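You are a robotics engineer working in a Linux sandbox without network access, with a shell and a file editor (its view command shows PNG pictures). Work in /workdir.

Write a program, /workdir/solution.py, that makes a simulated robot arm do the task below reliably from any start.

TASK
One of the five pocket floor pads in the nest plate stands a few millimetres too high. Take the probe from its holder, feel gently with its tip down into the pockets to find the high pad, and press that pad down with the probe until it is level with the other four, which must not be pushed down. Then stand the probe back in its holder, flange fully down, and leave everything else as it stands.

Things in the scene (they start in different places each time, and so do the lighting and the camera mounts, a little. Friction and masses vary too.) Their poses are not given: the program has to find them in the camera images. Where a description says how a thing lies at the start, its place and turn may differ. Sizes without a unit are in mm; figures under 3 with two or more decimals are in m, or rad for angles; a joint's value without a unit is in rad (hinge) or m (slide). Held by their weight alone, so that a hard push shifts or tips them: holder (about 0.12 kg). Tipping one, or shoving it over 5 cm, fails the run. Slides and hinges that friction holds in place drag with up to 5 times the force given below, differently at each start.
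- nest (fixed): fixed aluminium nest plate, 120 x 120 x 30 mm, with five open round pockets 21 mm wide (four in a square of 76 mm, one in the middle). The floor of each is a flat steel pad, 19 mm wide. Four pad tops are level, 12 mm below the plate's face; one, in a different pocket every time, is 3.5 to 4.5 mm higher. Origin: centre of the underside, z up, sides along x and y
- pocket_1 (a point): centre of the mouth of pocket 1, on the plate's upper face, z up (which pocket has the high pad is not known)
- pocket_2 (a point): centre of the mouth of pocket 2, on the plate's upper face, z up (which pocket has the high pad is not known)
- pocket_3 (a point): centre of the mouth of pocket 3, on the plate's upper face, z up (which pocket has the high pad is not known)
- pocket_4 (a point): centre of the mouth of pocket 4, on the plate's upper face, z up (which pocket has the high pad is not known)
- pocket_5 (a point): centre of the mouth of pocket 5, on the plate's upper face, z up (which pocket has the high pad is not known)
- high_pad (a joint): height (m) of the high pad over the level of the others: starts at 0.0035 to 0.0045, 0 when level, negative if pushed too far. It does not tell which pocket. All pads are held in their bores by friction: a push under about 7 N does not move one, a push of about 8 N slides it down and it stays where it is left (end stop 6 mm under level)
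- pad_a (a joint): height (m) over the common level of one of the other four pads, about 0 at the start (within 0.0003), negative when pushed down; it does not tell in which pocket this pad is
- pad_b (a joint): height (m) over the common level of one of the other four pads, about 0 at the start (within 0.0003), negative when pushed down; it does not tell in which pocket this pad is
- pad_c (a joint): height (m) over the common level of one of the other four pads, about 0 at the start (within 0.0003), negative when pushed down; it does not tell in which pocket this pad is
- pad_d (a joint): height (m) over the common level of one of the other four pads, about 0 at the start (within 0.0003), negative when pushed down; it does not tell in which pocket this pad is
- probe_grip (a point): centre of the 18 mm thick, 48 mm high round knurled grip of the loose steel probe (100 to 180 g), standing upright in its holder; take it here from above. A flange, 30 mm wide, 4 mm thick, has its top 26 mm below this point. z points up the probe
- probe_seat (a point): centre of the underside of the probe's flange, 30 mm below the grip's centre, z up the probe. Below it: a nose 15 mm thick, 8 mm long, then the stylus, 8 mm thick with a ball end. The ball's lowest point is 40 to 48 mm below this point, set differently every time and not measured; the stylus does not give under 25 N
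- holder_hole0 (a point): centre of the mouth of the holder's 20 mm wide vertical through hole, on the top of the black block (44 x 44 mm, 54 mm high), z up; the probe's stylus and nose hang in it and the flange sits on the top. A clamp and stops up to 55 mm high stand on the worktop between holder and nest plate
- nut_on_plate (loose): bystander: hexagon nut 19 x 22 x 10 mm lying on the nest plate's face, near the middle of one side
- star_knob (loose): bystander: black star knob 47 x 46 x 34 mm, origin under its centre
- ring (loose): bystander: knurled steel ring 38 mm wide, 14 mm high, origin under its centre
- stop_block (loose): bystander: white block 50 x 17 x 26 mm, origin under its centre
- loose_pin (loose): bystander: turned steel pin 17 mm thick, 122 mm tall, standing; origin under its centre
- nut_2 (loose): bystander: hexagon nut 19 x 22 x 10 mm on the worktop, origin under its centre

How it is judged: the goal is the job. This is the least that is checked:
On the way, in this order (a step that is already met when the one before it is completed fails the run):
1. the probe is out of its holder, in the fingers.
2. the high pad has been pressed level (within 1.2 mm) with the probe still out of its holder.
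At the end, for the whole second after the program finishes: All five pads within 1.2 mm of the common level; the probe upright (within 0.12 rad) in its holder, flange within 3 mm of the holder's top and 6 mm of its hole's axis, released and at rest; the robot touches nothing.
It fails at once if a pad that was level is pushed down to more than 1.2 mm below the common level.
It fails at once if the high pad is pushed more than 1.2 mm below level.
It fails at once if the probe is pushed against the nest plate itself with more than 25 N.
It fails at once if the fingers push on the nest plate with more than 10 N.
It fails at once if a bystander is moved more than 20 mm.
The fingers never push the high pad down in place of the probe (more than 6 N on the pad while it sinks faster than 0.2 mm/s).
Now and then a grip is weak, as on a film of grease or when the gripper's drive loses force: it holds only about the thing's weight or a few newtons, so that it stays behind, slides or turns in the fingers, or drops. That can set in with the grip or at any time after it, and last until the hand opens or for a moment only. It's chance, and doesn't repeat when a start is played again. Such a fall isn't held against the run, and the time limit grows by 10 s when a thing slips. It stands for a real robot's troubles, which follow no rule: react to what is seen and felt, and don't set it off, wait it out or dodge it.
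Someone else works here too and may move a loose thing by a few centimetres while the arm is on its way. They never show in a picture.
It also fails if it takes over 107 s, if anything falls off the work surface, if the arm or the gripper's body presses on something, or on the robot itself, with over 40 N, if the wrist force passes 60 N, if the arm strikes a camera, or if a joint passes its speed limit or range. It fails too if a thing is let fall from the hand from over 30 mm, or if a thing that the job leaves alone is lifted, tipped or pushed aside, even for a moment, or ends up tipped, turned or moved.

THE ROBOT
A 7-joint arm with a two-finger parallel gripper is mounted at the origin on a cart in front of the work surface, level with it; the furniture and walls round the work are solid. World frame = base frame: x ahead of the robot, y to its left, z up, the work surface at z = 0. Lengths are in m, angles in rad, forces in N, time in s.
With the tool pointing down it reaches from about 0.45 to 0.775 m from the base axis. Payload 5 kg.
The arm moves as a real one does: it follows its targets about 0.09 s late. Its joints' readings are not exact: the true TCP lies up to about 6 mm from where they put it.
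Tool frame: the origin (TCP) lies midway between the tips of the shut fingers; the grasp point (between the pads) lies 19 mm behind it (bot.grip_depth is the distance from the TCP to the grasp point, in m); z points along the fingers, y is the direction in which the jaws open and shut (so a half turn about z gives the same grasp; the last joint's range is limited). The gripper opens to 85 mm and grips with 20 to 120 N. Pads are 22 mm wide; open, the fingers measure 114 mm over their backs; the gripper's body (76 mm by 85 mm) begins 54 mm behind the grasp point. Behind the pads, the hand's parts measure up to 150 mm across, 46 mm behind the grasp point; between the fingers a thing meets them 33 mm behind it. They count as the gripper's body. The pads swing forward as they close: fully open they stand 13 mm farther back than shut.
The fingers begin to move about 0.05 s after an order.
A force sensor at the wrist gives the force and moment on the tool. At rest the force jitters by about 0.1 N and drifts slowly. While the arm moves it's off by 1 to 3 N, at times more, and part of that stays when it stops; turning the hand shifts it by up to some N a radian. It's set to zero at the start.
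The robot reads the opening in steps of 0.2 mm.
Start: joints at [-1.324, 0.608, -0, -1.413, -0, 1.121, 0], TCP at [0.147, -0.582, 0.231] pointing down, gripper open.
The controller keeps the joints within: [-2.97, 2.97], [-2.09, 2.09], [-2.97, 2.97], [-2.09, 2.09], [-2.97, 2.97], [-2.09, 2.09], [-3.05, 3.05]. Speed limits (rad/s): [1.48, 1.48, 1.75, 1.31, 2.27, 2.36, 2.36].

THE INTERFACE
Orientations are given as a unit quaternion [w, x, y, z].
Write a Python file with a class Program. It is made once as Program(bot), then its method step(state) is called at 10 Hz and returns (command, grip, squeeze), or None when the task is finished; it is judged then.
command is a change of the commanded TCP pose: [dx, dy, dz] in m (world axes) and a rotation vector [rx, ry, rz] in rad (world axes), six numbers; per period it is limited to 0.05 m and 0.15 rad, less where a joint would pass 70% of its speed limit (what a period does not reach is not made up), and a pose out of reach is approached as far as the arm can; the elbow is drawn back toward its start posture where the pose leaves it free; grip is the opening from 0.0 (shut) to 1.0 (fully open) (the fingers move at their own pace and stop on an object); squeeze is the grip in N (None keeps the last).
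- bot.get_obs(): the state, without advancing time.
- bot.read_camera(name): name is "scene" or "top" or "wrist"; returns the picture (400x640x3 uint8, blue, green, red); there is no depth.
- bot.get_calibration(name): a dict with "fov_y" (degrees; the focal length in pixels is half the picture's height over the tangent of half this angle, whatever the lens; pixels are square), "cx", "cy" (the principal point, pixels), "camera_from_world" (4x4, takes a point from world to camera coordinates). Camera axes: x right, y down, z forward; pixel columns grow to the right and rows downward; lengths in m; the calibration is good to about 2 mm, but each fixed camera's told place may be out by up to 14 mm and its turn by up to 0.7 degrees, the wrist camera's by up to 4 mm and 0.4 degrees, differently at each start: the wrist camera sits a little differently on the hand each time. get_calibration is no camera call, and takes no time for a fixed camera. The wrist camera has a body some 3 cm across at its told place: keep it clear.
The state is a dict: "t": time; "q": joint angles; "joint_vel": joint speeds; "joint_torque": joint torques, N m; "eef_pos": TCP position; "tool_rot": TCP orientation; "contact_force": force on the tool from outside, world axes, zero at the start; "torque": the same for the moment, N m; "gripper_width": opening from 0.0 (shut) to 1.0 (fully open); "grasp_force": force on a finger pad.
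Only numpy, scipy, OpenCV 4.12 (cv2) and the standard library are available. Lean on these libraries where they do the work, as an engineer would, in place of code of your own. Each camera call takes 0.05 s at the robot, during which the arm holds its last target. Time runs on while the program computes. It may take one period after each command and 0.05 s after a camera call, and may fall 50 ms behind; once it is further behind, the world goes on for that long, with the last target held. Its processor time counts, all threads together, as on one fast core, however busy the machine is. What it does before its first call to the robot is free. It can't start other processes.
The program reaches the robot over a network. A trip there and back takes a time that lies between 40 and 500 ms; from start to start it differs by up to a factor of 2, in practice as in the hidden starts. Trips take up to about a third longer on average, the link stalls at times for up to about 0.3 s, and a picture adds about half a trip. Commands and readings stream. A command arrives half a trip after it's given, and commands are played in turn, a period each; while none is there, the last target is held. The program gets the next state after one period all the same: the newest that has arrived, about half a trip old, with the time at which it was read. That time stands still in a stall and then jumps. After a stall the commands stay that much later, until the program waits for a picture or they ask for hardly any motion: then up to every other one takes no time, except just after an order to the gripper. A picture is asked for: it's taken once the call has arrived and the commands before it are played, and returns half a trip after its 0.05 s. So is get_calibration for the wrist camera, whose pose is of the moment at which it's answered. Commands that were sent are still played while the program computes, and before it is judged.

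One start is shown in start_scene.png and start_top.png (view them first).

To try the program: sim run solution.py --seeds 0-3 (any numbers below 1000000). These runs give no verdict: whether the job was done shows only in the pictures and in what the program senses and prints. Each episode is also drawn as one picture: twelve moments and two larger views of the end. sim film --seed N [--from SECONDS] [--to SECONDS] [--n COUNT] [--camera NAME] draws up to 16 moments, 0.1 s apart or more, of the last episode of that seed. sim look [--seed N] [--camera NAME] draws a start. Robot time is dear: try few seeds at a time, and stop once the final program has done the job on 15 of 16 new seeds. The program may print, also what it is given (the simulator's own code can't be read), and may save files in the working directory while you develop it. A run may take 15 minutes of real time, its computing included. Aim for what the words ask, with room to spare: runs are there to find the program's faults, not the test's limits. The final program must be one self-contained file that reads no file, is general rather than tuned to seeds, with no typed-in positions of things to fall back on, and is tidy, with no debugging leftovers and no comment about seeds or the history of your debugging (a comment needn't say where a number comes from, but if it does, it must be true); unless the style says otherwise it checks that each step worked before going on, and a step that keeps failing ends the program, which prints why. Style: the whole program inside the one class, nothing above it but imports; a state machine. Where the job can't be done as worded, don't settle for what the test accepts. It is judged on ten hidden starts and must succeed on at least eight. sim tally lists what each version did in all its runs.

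View /workdir/start_scene.png

View /workdir/start_top.png

```bash
cd /workdir; ls -la; sim --help; sim run --help; sim look --help; sim film --help; nproc; python3 -V
```

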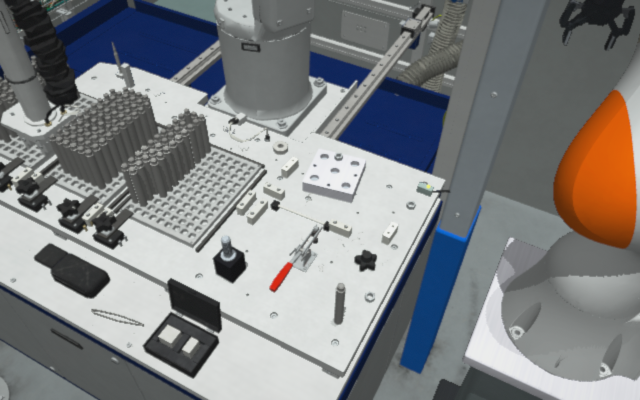

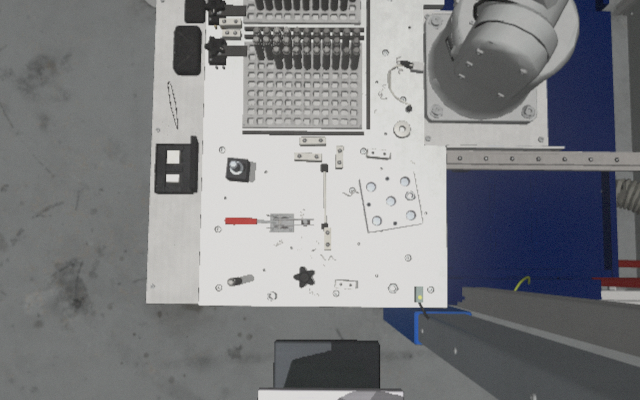

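```text
total 716
drwxr-xr-x  3 agent agent   4096 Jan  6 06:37 .
drwxr-xr-x 23 root  root    4096 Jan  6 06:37 ..
drwxr-xr-x  2 agent agent   4096 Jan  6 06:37 pics
-rw-r--r--  1 agent agent 340657 Jan  1  1970 start_scene.png
-rw-r--r--  1 agent agent 375823 Jan  1  1970 start_top.png
usage: sim [-h] {run,look,film,tally} ...

positional arguments:
  {run,look,film,tally}

options:
  -h, --help            show this help message and exit
usage: sim run [-h] [--seeds SEEDS] [--film] program

positional arguments:
  program

options:
  -h, --help     show this help message and exit
  --seeds SEEDS
  --film
usage: sim look [-h] [--seed SEED] [--camera CAMERA]

options:
  -h, --help       show this help message and exit
  --seed SEED
  --camera CAMERA
usage: sim film [-h] [--seed SEED] [--from START] [--to STOP] [--n N]
                [--camera CAMERA]

options:
  -h, --help       show this help message and exit
  --seed SEED
  --from START
  --to STOP
  --n N
  --camera CAMERA
4
Python 3.13.15
```

```bash
cd /workdir; mkdir -p dev; cat > dev/grab.py <<'E'
import numpy as np, cv2, pickle, os, time
class Program:
    def __init__(s,bot):
        s.bot=bot
    def step(s,st):
        d={'st':st,'gd':s.bot.grip_depth}
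        for c in ('scene','top','wrist'):
            d[c]=s.bot.read_camera(c); d[c+'_cal']=s.bot.get_calibration(c)
            print(c,d[c+'_cal'], s.bot.get_obs()['t'])
        print(st)
        n=len([f for f in os.listdir('/workdir/dev') if f.startswith('g_')])
        pickle.dump(d,open('/workdir/dev/g_%d_%d.pk'%(n,os.getpid()),'wb'))
        return None
E
sim run dev/grab.py --seeds 0-5; ls dev pics
```

```text
seed 0: ran (2.13 s)
  peaks (forces smoothed over 0.04 s; joint_speed as a share of its limit): {'wrist_N': 0.03, 'joint_speed': 0.0}
  printed:
    scene {'fov_y': 40.08188168737157, 'cx': 321.7392107929509, 'cy': 199.2805128828343, 'camera_from_world': array([[-0.90322096, -0.42889198, -0.01560679,  0.47181658],
           [-0.31188667,  0.6809266 , -0.66262031,  0.20480177],
           [ 0.29481961, -0.593625  , -0.74879287,  1.05353619],
           [ 0.        ,  0.        ,  0.        ,  1.        ]])} 0.175
    top {'fov_y': 35.268505576202195, 'cx': 319.75274127642933, 'cy': 208.9808896922259, 'camera_from_world': array([[-3.02242178e-03, -9.99994789e-01,  1.13462670e-03,
             4.19363411e-02],
           [-9.95010505e-01,  2.89420219e-03, -9.97282258e-02,
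             5.64657428e-01],
           [ 9.97244223e-02, -1.43038625e-03, -9.95014067e-01,
             1.33992924e+00],
           [ 0.00000000e+00,  0.00000000e+00,  0.00000000e+00,
             1.00000000e+00]])} 0.4167
    wrist {'fov_y': 69.50338691618008, 'cx': 318.5249062072472, 'cy': 199.87009773647793, 'camera_from_world': array([[-9.69584375e-01, -2.44756090e-01, -7.71990191e-04,
             1.77766604e-02],
           [-2.31554126e-01,  9.16254640e-01,  3.26894665e-01,
             5.22656607e-01],
           [-7.93021205e-02,  3.17130717e-01, -9.45060465e-01,
             5.77211562e-01],
           [ 0.00000000e+00,  0.00000000e+00,  0.00000000e+00,
             1.00000000e+00]])} 0.775
    {'t': 0.0, 'q': array([-1.32400148e+00,  6.07799336e-01,  2.92013787e-06, -1.41319901e+00,
           -1.76591842e-07,  1.12059613e+00,  2.81703661e-06]), 'joint_vel': array([-0.00311512, -0.00152351, -0.00286726, -0.00083042,  0.00205933,
            0.00457621,  0.00032678]), 'joint_torque': array([-7.67034475e-03, -5.85188088e+01, -5.04502516e-01,  2.38447851e+01,
           -6.43514942e-01,  4.54834760e-03,  6.19816674e-03]), 'eef_pos': array([ 0.14657725, -0.58180949,  0.23132185]), 'tool_rot': array([-1.15474243e-06,  7.88763859e-01, -6.14696328e-01, -2.54645040e-07]), 'contact_force': array([0., 0., 0.]), 'torque': array([-0.00446669, -0.00288922, -0.00671861]), 'grasp_force': 0.0, 'gripper_width': 1.0009953161592504}
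seed 1: ran (2.18 s)
  peaks (forces smoothed over 0.04 s; joint_speed as a share of its limit): {'wrist_N': 0.03, 'joint_speed': 0.0}
  printed:
    scene {'fov_y': 40.08188168737157, 'cx': 321.7392107929509, 'cy': 199.2805128828343, 'camera_from_world': array([[-0.87590928, -0.48243091, -0.00658469,  0.52251905],
           [-0.3570565 ,  0.65733553, -0.66364196,  0.22017192],
           [ 0.32448974, -0.57893904, -0.74802138,  1.03927676],
           [ 0.        ,  0.        ,  0.        ,  1.        ]])} 0.1833
    top {'fov_y': 35.268505576202195, 'cx': 319.75274127642933, 'cy': 208.9808896922259, 'camera_from_world': array([[-1.89764173e-02, -9.99819920e-01, -1.54244970e-04,
             4.26906343e-02],
           [-9.96933424e-01,  1.89333460e-02, -7.59294189e-02,
             5.20970723e-01],
           [ 7.59186659e-02, -1.28709638e-03, -9.97113183e-01,
             1.34299082e+00],
           [ 0.00000000e+00,  0.00000000e+00,  0.00000000e+00,
             1.00000000e+00]])} 0.4333
    wrist {'fov_y': 69.50338691618008, 'cx': 318.5249062072472, 'cy': 199.87009773647793, 'camera_from_world': array([[-9.69584405e-01, -2.44755973e-01, -7.71767669e-04,
             1.77739937e-02],
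           [-2.31553961e-01,  9.16254748e-01,  3.26894480e-01,
             5.22656509e-01],
           [-7.93022407e-02,  3.17130495e-01, -9.45060529e-01,
             5.77211276e-01],
           [ 0.00000000e+00,  0.00000000e+00,  0.00000000e+00,
             1.00000000e+00]])} 0.8167
    {'t': 0.0, 'q': array([-1.32399970e+00,  6.07800970e-01,  4.34218009e-07, -1.41320078e+00,
            3.26955716e-07,  1.12060085e+00, -7.06297270e-07]), 'joint_vel': array([-0.00263399, -0.00030161,  0.00341002,  0.00201593,  0.00247234,
            0.00207877,  0.0012694 ]), 'joint_torque': array([-6.75408484e-03, -5.85119910e+01, -5.01224929e-01,  2.38529010e+01,
           -6.37441693e-01,  7.16687731e-03,  6.09141764e-03]), 'eef_pos': array([ 0.14657646, -0.58180715,  0.23132023]), 'tool_rot': array([-3.27022613e-06,  7.88764795e-01, -6.14695126e-01, -3.75513652e-06]), 'contact_force': array([0., 0., 0.]), 'torque': array([ 0.00662999, -0.01516911,  0.00448793]), 'grasp_force': 0.0, 'gripper_width': 1.0009953161592504}
seed 2: ran (2.38 s)
  peaks (forces smoothed over 0.04 s; joint_speed as a share of its limit): {'wrist_N': 0.03, 'joint_speed': 0.0}
  printed:
    scene {'fov_y': 40.08188168737157, 'cx': 321.7392107929509, 'cy': 199.2805128828343, 'camera_from_world': array([[-0.88211408, -0.47103224, -0.00184013,  0.48072485],
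           [-0.35272465,  0.66313549, -0.66017926,  0.2159108 ],
           [ 0.31218597, -0.58170436, -0.75110583,  1.05069845],
           [ 0.        ,  0.        ,  0.        ,  1.        ]])} 0.2167
    top {'fov_y': 35.268505576202195, 'cx': 319.75274127642933, 'cy': 208.9808896922259, 'camera_from_world': array([[-0.03058164, -0.999501  , -0.00790627,  0.04696957],
           [-0.99446157,  0.03122129, -0.10035643,  0.55066017],
           [ 0.10055319,  0.00479342, -0.99492014,  1.367799  ],
           [ 0.        ,  0.        ,  0.        ,  1.        ]])} 0.525
    wrist {'fov_y': 69.50338691618008, 'cx': 318.5249062072472, 'cy': 199.87009773647793, 'camera_from_world': array([[-9.69584409e-01, -2.44755958e-01, -7.71870619e-04,
             1.77647210e-02],
           [-2.31553950e-01,  9.16254626e-01,  3.26894829e-01,
             5.22656276e-01],
           [-7.93022270e-02,  3.17130859e-01, -9.45060408e-01,
             5.77214320e-01],
           [ 0.00000000e+00,  0.00000000e+00,  0.00000000e+00,
             1.00000000e+00]])} 0.9917
    {'t': 0.0, 'q': array([-1.32399730e+00,  6.07801031e-01,  1.58067997e-06, -1.41319917e+00,
           -1.61241240e-06,  1.12060228e+00,  4.81663483e-07]), 'joint_vel': array([ 0.00222609,  0.00101114,  0.00182937, -0.00322907,  0.00206618,
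            0.00039996,  0.00025235]), 'joint_torque': array([-7.79334126e-03, -5.85182490e+01, -5.11414736e-01,  2.38447107e+01,
           -6.41647120e-01,  5.01106496e-03, -1.17640933e-03]), 'eef_pos': array([ 0.14657805, -0.58180708,  0.23132077]), 'tool_rot': array([-2.80381448e-06,  7.88765716e-01, -6.14693944e-01, -4.04444388e-06]), 'contact_force': array([0., 0., 0.]), 'torque': array([ 0.00166974,  0.00871114, -0.00474441]), 'grasp_force': 0.0, 'gripper_width': 1.0009953161592504}
seed 3: ran (2.53 s)
  peaks (forces smoothed over 0.04 s; joint_speed as a share of its limit): {'wrist_N': 0.03, 'joint_speed': 0.0}
  printed:
    scene {'fov_y': 40.08188168737157, 'cx': 321.7392107929509, 'cy': 199.2805128828343, 'camera_from_world': array([[-0.87291069, -0.4876626 ,  0.01456407,  0.49250606],
           [-0.37222461,  0.64638609, -0.66605845,  0.23541879],
           [ 0.31539778, -0.58683065, -0.74575735,  1.05640729],
           [ 0.        ,  0.        ,  0.        ,  1.        ]])} 0.2417
    top {'fov_y': 35.268505576202195, 'cx': 319.75274127642933, 'cy': 208.9808896922259, 'camera_from_world': array([[-1.21689458e-02, -9.99925600e-01,  8.42917740e-04,
             2.72611838e-02],
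           [-9.96449768e-01,  1.20564069e-02, -8.33216786e-02,
             5.41497032e-01],
           [ 8.33053169e-02, -1.85386218e-03, -9.96522347e-01,
             1.36938041e+00],
           [ 0.00000000e+00,  0.00000000e+00,  0.00000000e+00,
             1.00000000e+00]])} 0.5917
    wrist {'fov_y': 69.50338691618008, 'cx': 318.5249062072472, 'cy': 199.87009773647793, 'camera_from_world': array([[-9.69584362e-01, -2.44756140e-01, -7.72059147e-04,
             1.77728533e-02],
           [-2.31554172e-01,  9.16254530e-01,  3.26894940e-01,
             5.22656039e-01],
           [-7.93021411e-02,  3.17130995e-01, -9.45060370e-01,
             5.77210994e-01],
           [ 0.00000000e+00,  0.00000000e+00,  0.00000000e+00,
             1.00000000e+00]])} 1.1333
    {'t': 0.0, 'q': array([-1.32399903e+00,  6.07800710e-01, -1.99717135e-07, -1.41319937e+00,
            2.72607454e-06,  1.12059991e+00,  1.04375120e-06]), 'joint_vel': array([ 0.00050865,  0.0016605 , -0.00079168, -0.00246301,  0.00047214,
           -0.0024206 , -0.00017672]), 'joint_torque': array([-8.71452611e-04, -5.85153375e+01, -5.07855215e-01,  2.38384843e+01,
           -6.41824372e-01,  8.96831264e-03,  7.51433081e-03]), 'eef_pos': array([ 0.14657737, -0.58180793,  0.23132089]), 'tool_rot': array([-3.17885819e-06,  7.88763982e-01, -6.14696169e-01, -2.17534480e-06]), 'contact_force': array([0., 0., 0.]), 'torque': array([-0.00441255, -0.00613423, -0.00938031]), 'grasp_force': 0.0, 'gripper_width': 1.0009953161592504}
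seed 4: ran (2.38 s)
  peaks (forces smoothed over 0.04 s; joint_speed as a share of its limit): {'wrist_N': 0.03, 'joint_speed': 0.0}
  printed:
    scene {'fov_y': 40.08188168737157, 'cx': 321.7392107929509, 'cy': 199.2805128828343, 'camera_from_world': array([[-0.88185187, -0.47143177,  0.0094535 ,  0.49620238],
           [-0.3585146 ,  0.65733901, -0.66285195,  0.2307806 ],
           [ 0.30627532, -0.58792645, -0.7486908 ,  1.07853267],
           [ 0.        ,  0.        ,  0.        ,  1.        ]])} 0.2167
    top {'fov_y': 35.268505576202195, 'cx': 319.75274127642933, 'cy': 208.9808896922259, 'camera_from_world': array([[-0.0380792 , -0.99926595,  0.00418837,  0.04189586],
           [-0.99407098,  0.03745338, -0.10207905,  0.55840003],
           [ 0.10184725, -0.00805063, -0.99476747,  1.3218699 ],
           [ 0.        ,  0.        ,  0.        ,  1.        ]])} 0.525
    wrist {'fov_y': 69.50338691618008, 'cx': 318.5249062072472, 'cy': 199.87009773647793, 'camera_from_world': array([[-9.69584409e-01, -2.44755958e-01, -7.71870619e-04,
             1.77762426e-02],
           [-2.31553950e-01,  9.16254626e-01,  3.26894829e-01,
             5.22656307e-01],
           [-7.93022270e-02,  3.17130859e-01, -9.45060408e-01,
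             5.77211035e-01],
           [ 0.00000000e+00,  0.00000000e+00,  0.00000000e+00,
             1.00000000e+00]])} 1.0
    {'t': 0.0, 'q': array([-1.32399928e+00,  6.07801045e-01,  1.07731916e-06, -1.41319794e+00,
            6.98794188e-07,  1.12059979e+00, -2.82447611e-06]), 'joint_vel': array([-7.76209702e-04, -1.62194987e-03, -1.65287749e-03, -5.44476536e-05,
            1.73403199e-03, -1.07774971e-03, -1.85249509e-04]), 'joint_torque': array([-5.34663959e-03, -5.85237667e+01, -5.10346676e-01,  2.38459611e+01,
           -6.44925894e-01,  1.39866177e-02, -2.82803115e-03]), 'eef_pos': array([ 0.14657755, -0.58180857,  0.23132121]), 'tool_rot': array([-2.37286140e-06,  7.88765688e-01, -6.14693981e-01, -2.03260698e-06]), 'contact_force': array([0., 0., 0.]), 'torque': array([ 0.01742315, -0.01251404,  0.01871047]), 'grasp_force': 0.0, 'gripper_width': 1.0009953161592504}
seed 5: ran (2.67 s)
  peaks (forces smoothed over 0.04 s; joint_speed as a share of its limit): {'wrist_N': 0.03, 'joint_speed': 0.0}
  printed:
    scene {'fov_y': 40.08188168737157, 'cx': 321.7392107929509, 'cy': 199.2805128828343, 'camera_from_world': array([[-0.87541009, -0.48336077, -0.0044207 ,  0.51908264],
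           [-0.34841109,  0.63729048, -0.68736494,  0.24591916],
           [ 0.33506251, -0.60018598, -0.72629877,  1.04441521],
           [ 0.        ,  0.        ,  0.        ,  1.        ]])} 0.275
    top {'fov_y': 35.268505576202195, 'cx': 319.75274127642933, 'cy': 208.9808896922259, 'camera_from_world': array([[-0.0251977 , -0.9996808 ,  0.00183911,  0.0377896 ],
           [-0.9936751 ,  0.02484485, -0.10951043,  0.54947888],
           [ 0.10942978, -0.00458689, -0.99398394,  1.35216792],
           [ 0.        ,  0.        ,  0.        ,  1.        ]])} 0.65
    wrist {'fov_y': 69.50338691618008, 'cx': 318.5249062072472, 'cy': 199.87009773647793, 'camera_from_world': array([[-9.69584405e-01, -2.44755973e-01, -7.72022120e-04,
             1.77662206e-02],
           [-2.31554013e-01,  9.16254615e-01,  3.26894813e-01,
             5.22656374e-01],
           [-7.93020894e-02,  3.17130878e-01, -9.45060413e-01,
             5.77214176e-01],
           [ 0.00000000e+00,  0.00000000e+00,  0.00000000e+00,
             1.00000000e+00]])} 1.2583
    {'t': 0.0, 'q': array([-1.32399889e+00,  6.07799155e-01,  6.13818492e-07, -1.41320209e+00,
            1.03741732e-06,  1.12059755e+00, -3.36436977e-06]), 'joint_vel': array([-0.00143872, -0.0030774 ,  0.00085814, -0.00088171,  0.00192242,
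           -0.00456837, -0.00209286]), 'joint_torque': array([-2.50293399e-03, -5.85254226e+01, -5.04098015e-01,  2.38353461e+01,
           -6.46156190e-01,  3.31786450e-03,  8.98042574e-03]), 'eef_pos': array([ 0.14657736, -0.58180754,  0.23132085]), 'tool_rot': array([-2.39417058e-06,  7.88765810e-01, -6.14693824e-01, -2.02725617e-06]), 'contact_force': array([0., 0., 0.]), 'torque': array([-0.00147246,  0.0039413 ,  0.00631795]), 'grasp_force': 0.0, 'gripper_width': 1.0009953161592504}
6 run
dev:
g_0_864.pk
g_1_865.pk
g_2_863.pk
g_3_866.pk
g_4_902.pk
g_5_899.pk
grab.py

pics:
```

```bash
cd /workdir; cat > dev/v.py <<'E'
import pickle,glob,cv2,numpy as np
D=[pickle.load(open(f,'rb')) for f in sorted(glob.glob('dev/g_*.pk'))]
t=[cv2.resize(d['top'][100:320,170:470],None,fx=2,fy=2,interpolation=cv2.INTER_CUBIC) for d in D]
cv2.imwrite('dev/tops.png',np.vstack([np.hstack(t[:3]),np.hstack(t[3:6])]))
t=[d['scene'] for d in D]
cv2.imwrite('dev/scenes.png',np.vstack([np.hstack(t[:2]),np.hstack(t[2:4]),np.hstack([t[4],D[0]['wrist']])]))
for c in ('scene','top','wrist'):
    print(c,np.linalg.inv(D[0][c+'_cal']['camera_from_world']))
from scipy.spatial.transform import Rotation as R
st=D[0]['st'];T=np.eye(4);T[:3,:3]=R.from_quat(st['tool_rot'],scalar_first=True).as_matrix();T[:3,3]=st['eef_pos']
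print(T);print(np.linalg.inv(T)@np.linalg.inv(D[0]['wrist_cal']['camera_from_world']),D[0]['gd'])
E
python3 dev/v.py
```

View /workdir/dev/tops.png

View /workdir/dev/scenes.png

```text
scene [[-0.90322096 -0.31188667  0.29481961  0.17942643]
 [-0.42889198  0.6809266  -0.593625    0.68830879]
 [-0.01560679 -0.66262031 -0.74879287  0.93194973]
 [ 0.          0.          0.          1.        ]]
top [[-3.02242178e-03 -9.95010505e-01  9.97244223e-02  4.28343152e-01]
 [-9.99994789e-01  2.89420219e-03 -1.43038625e-03  4.22185062e-02]
 [ 1.13462670e-03 -9.97282258e-02 -9.95014067e-01  1.38951315e+00]
 [ 0.00000000e+00  0.00000000e+00  0.00000000e+00  1.00000000e+00]]
wrist [[-9.69584375e-01 -2.31554126e-01 -7.93021205e-02  1.84033367e-01]
 [-2.44756090e-01  9.16254640e-01  3.17130717e-01 -6.57587112e-01]
 [-7.71990191e-04  3.26894665e-01 -9.45060465e-01  3.74659893e-01]
 [ 0.00000000e+00  0.00000000e+00  0.00000000e+00  1.00000000e+00]]
[[ 2.44296850e-01 -9.69700495e-01  1.01792225e-06  1.46577254e-01]
 [-9.69700495e-01 -2.44296850e-01  2.13469693e-06 -5.81809487e-01]
 [-1.82134147e-06 -1.50857944e-06 -1.00000000e+00  2.31321851e-01]
 [ 0.00000000e+00  0.00000000e+00  0.00000000e+00  1.00000000e+00]]
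[[ 4.73694561e-04 -9.45061116e-01 -3.26893350e-01  8.26317502e-02]
 [ 9.99999591e-01  6.99535318e-04 -5.73303986e-04 -1.78091922e-02]
 [ 7.70480749e-04 -3.26892945e-01  9.45061061e-01 -1.43338166e-01]
 [ 0.00000000e+00  0.00000000e+00  0.00000000e+00  1.00000000e+00]] 0.0187
```

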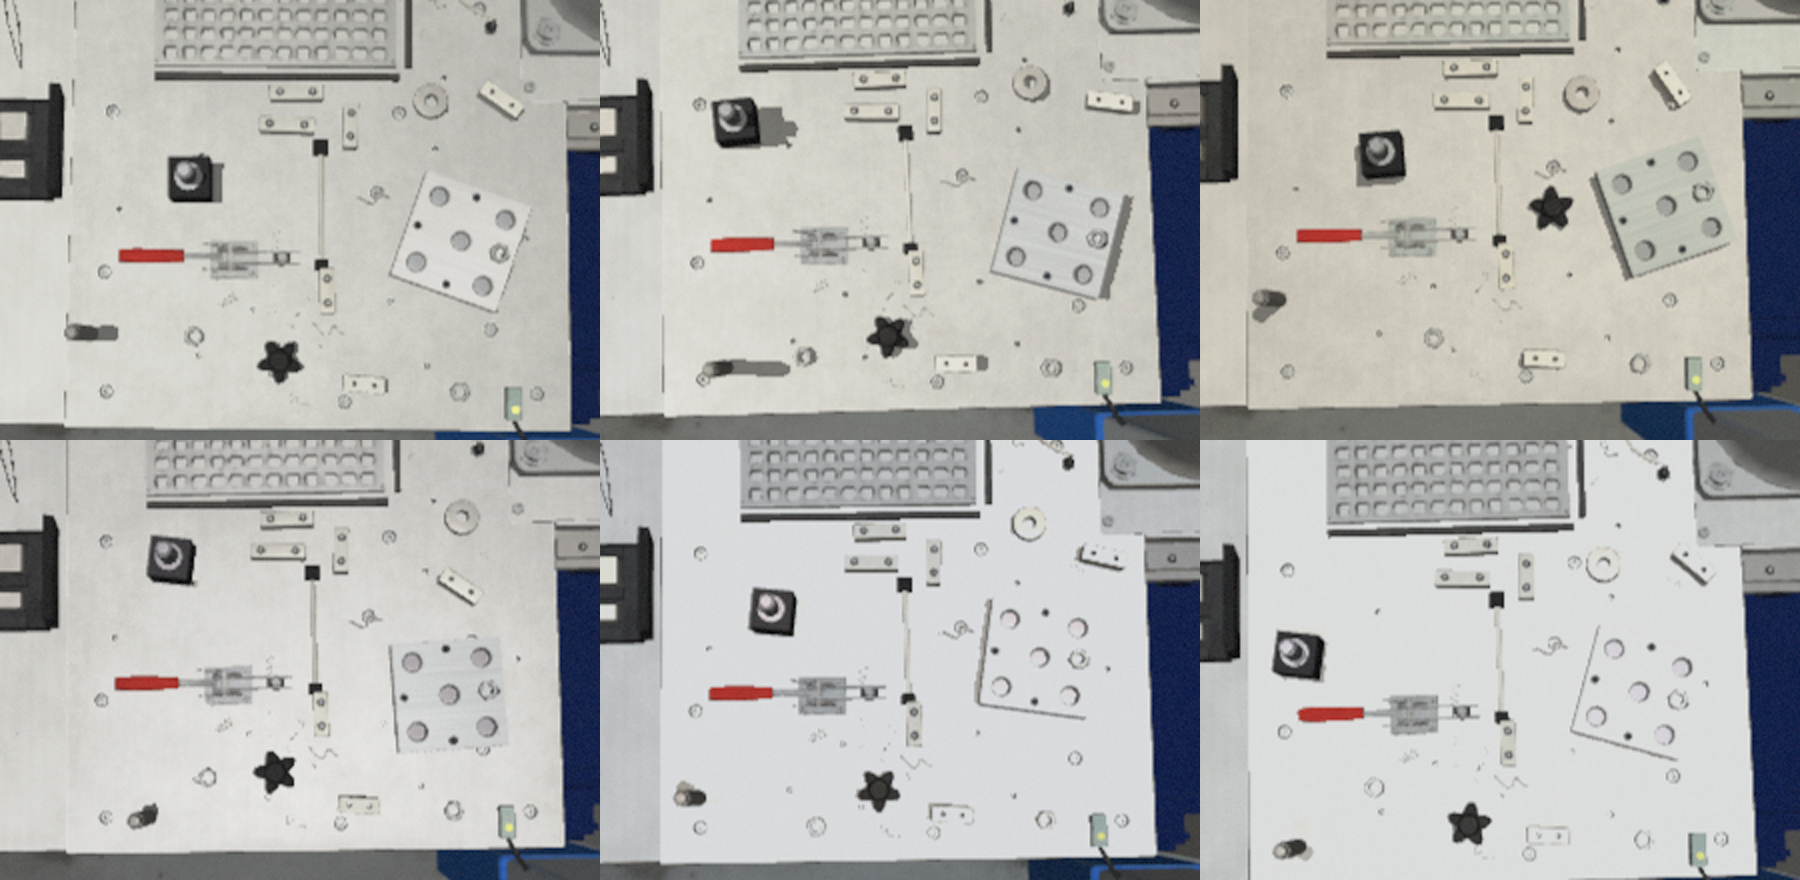

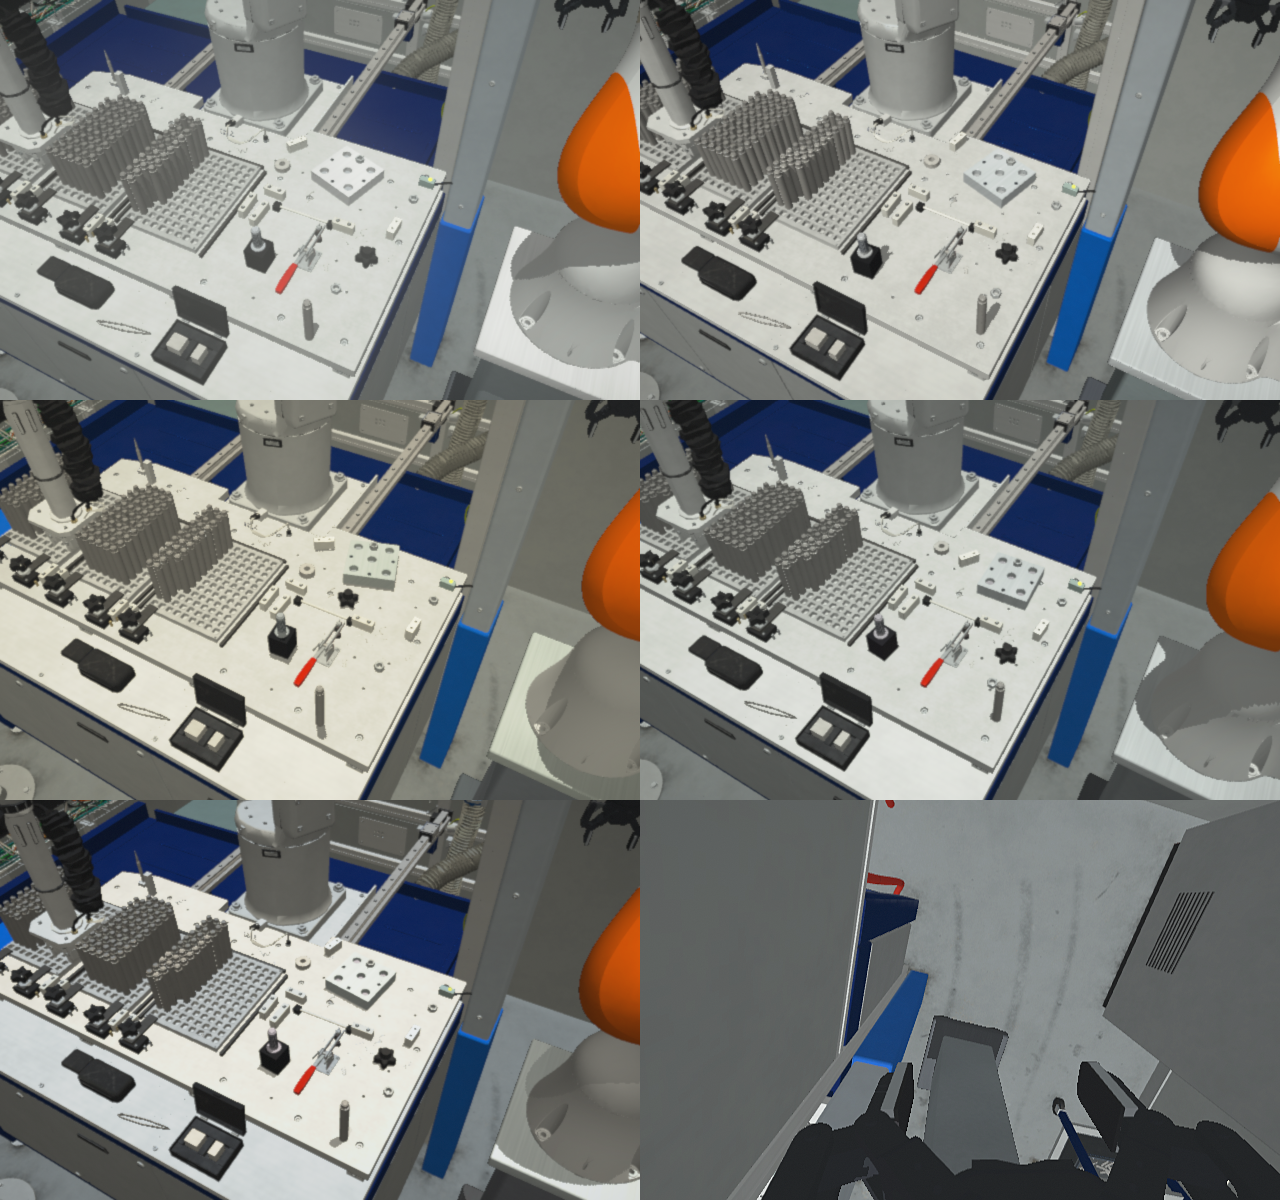

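```bash
cd /workdir; sim look --seed 0; sim look --seed 0 --camera foo; sim film --seed 0 --n 2; ls -R pics; cat > dev/v2.py <<'E'
import pickle,glob,cv2,numpy as np
d=pickle.load(open('dev/g_0_864.pk','rb'))
for c in ('scene','top','wrist'):
    cv2.imwrite('dev/%s.png'%c,cv2.resize(d[c],None,fx=2,fy=2,interpolation=cv2.INTER_CUBIC))
E
python3 dev/v2.py
```

View /workdir/dev/top.png

View /workdir/dev/scene.png

```text
picture: /workdir/pics/look_1.png
picture: /workdir/pics/part_0_0.png
pics:
look_1.png
part_0_0.png
refused: cameras: scene, top, wrist
```

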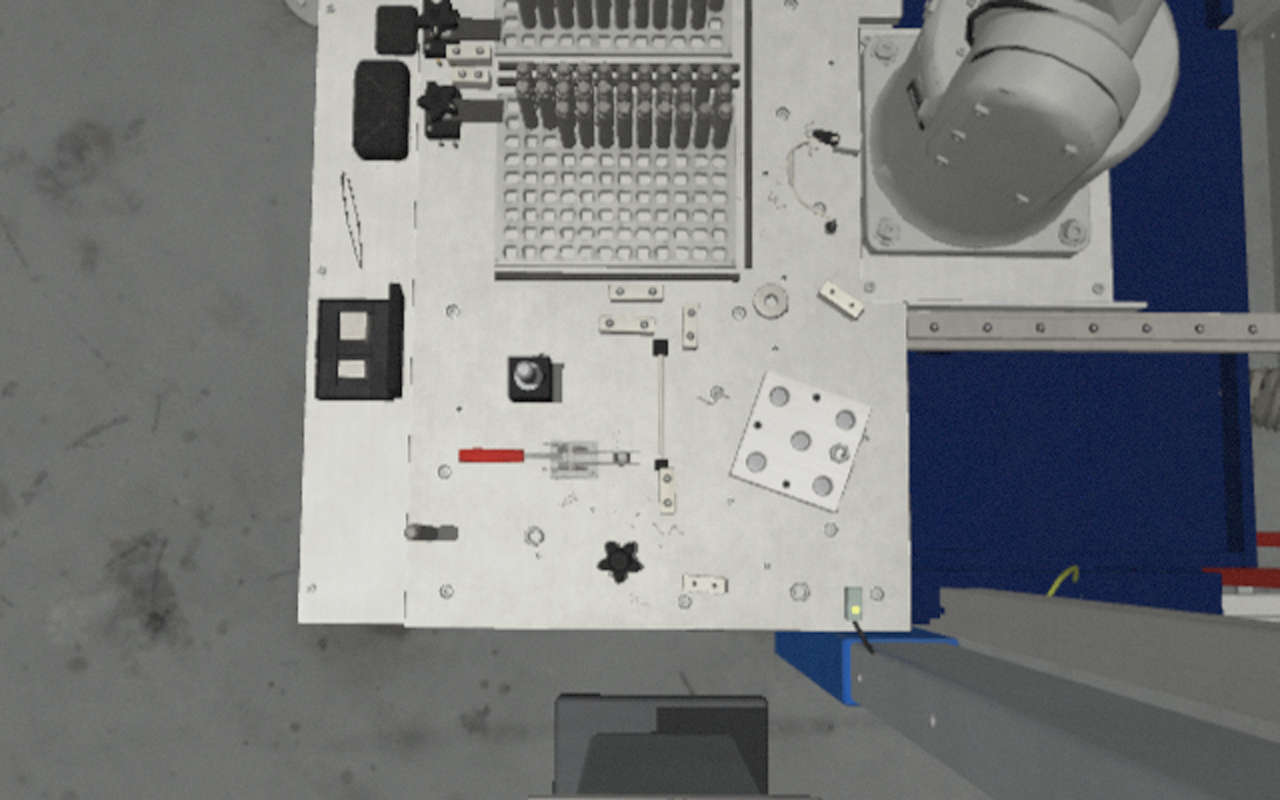

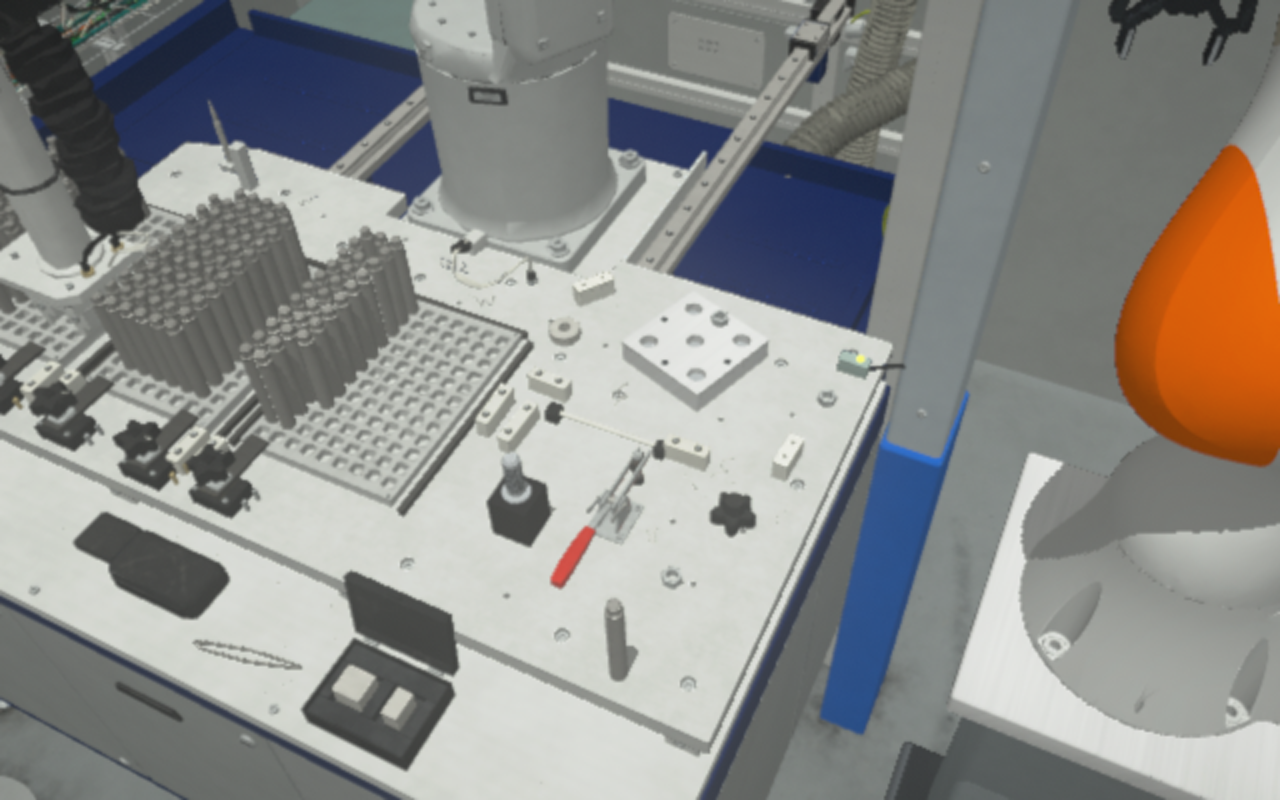

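```bash
cd /workdir; cat > dev/tri.py <<'E'
import pickle,numpy as np
d=pickle.load(open('dev/g_0_864.pk','rb'))
def ray(c,u,v):
    k=d[c+'_cal'];f=200/np.tan(np.radians(k['fov_y'])/2);T=np.linalg.inv(k['camera_from_world'])
    r=T[:3,:3]@np.array([(u/2-k['cx'])/f,(v/2-k['cy'])/f,1]);return T[:3,3],r/np.linalg.norm(r)
def tri(a,b):
    A=0;B=0
    for o,r in (ray('top',*a),ray('scene',*b)):
        P=np.eye(3)-np.outer(r,r);A=A+P;B=B+P@o
    return np.linalg.solve(A,B).round(3)
print(tri((845,640),(883,445)),tri((845,703),(940,462)),tri((800,440),(695,340)),tri((526,372),(512,460)),tri((910,628),(890,345)),tri((1022,198),(545,42)),tri((412,532),(613,605)))
def at(c,u,v,z):
    o,r=ray(c,u,v);return (o+r*(z-o[2])/r[2]).round(3)
print(at('top',958,640,-0.0),at('top',940,590,0),at('top',940,590,-.1),at('top',980,245,0.03),at('top',600,280,0),at('top',400,300,0))
E
python3 dev/tri.py
```

View /workdir/pics/part_0_0.png

```text
[ 0.304 -0.208 -0.134] [ 0.232 -0.205 -0.126] [ 0.532 -0.138  0.021] [0.598 0.154 0.097] [ 0.328 -0.26  -0.015] [ 0.763 -0.302  0.258] [0.433 0.267 0.114]
[ 0.323 -0.306  0.   ] [ 0.377 -0.288 -0.   ] [ 0.374 -0.312 -0.1  ] [ 0.755 -0.335  0.03 ] [0.723 0.084 0.   ] [0.701 0.308 0.   ]
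```

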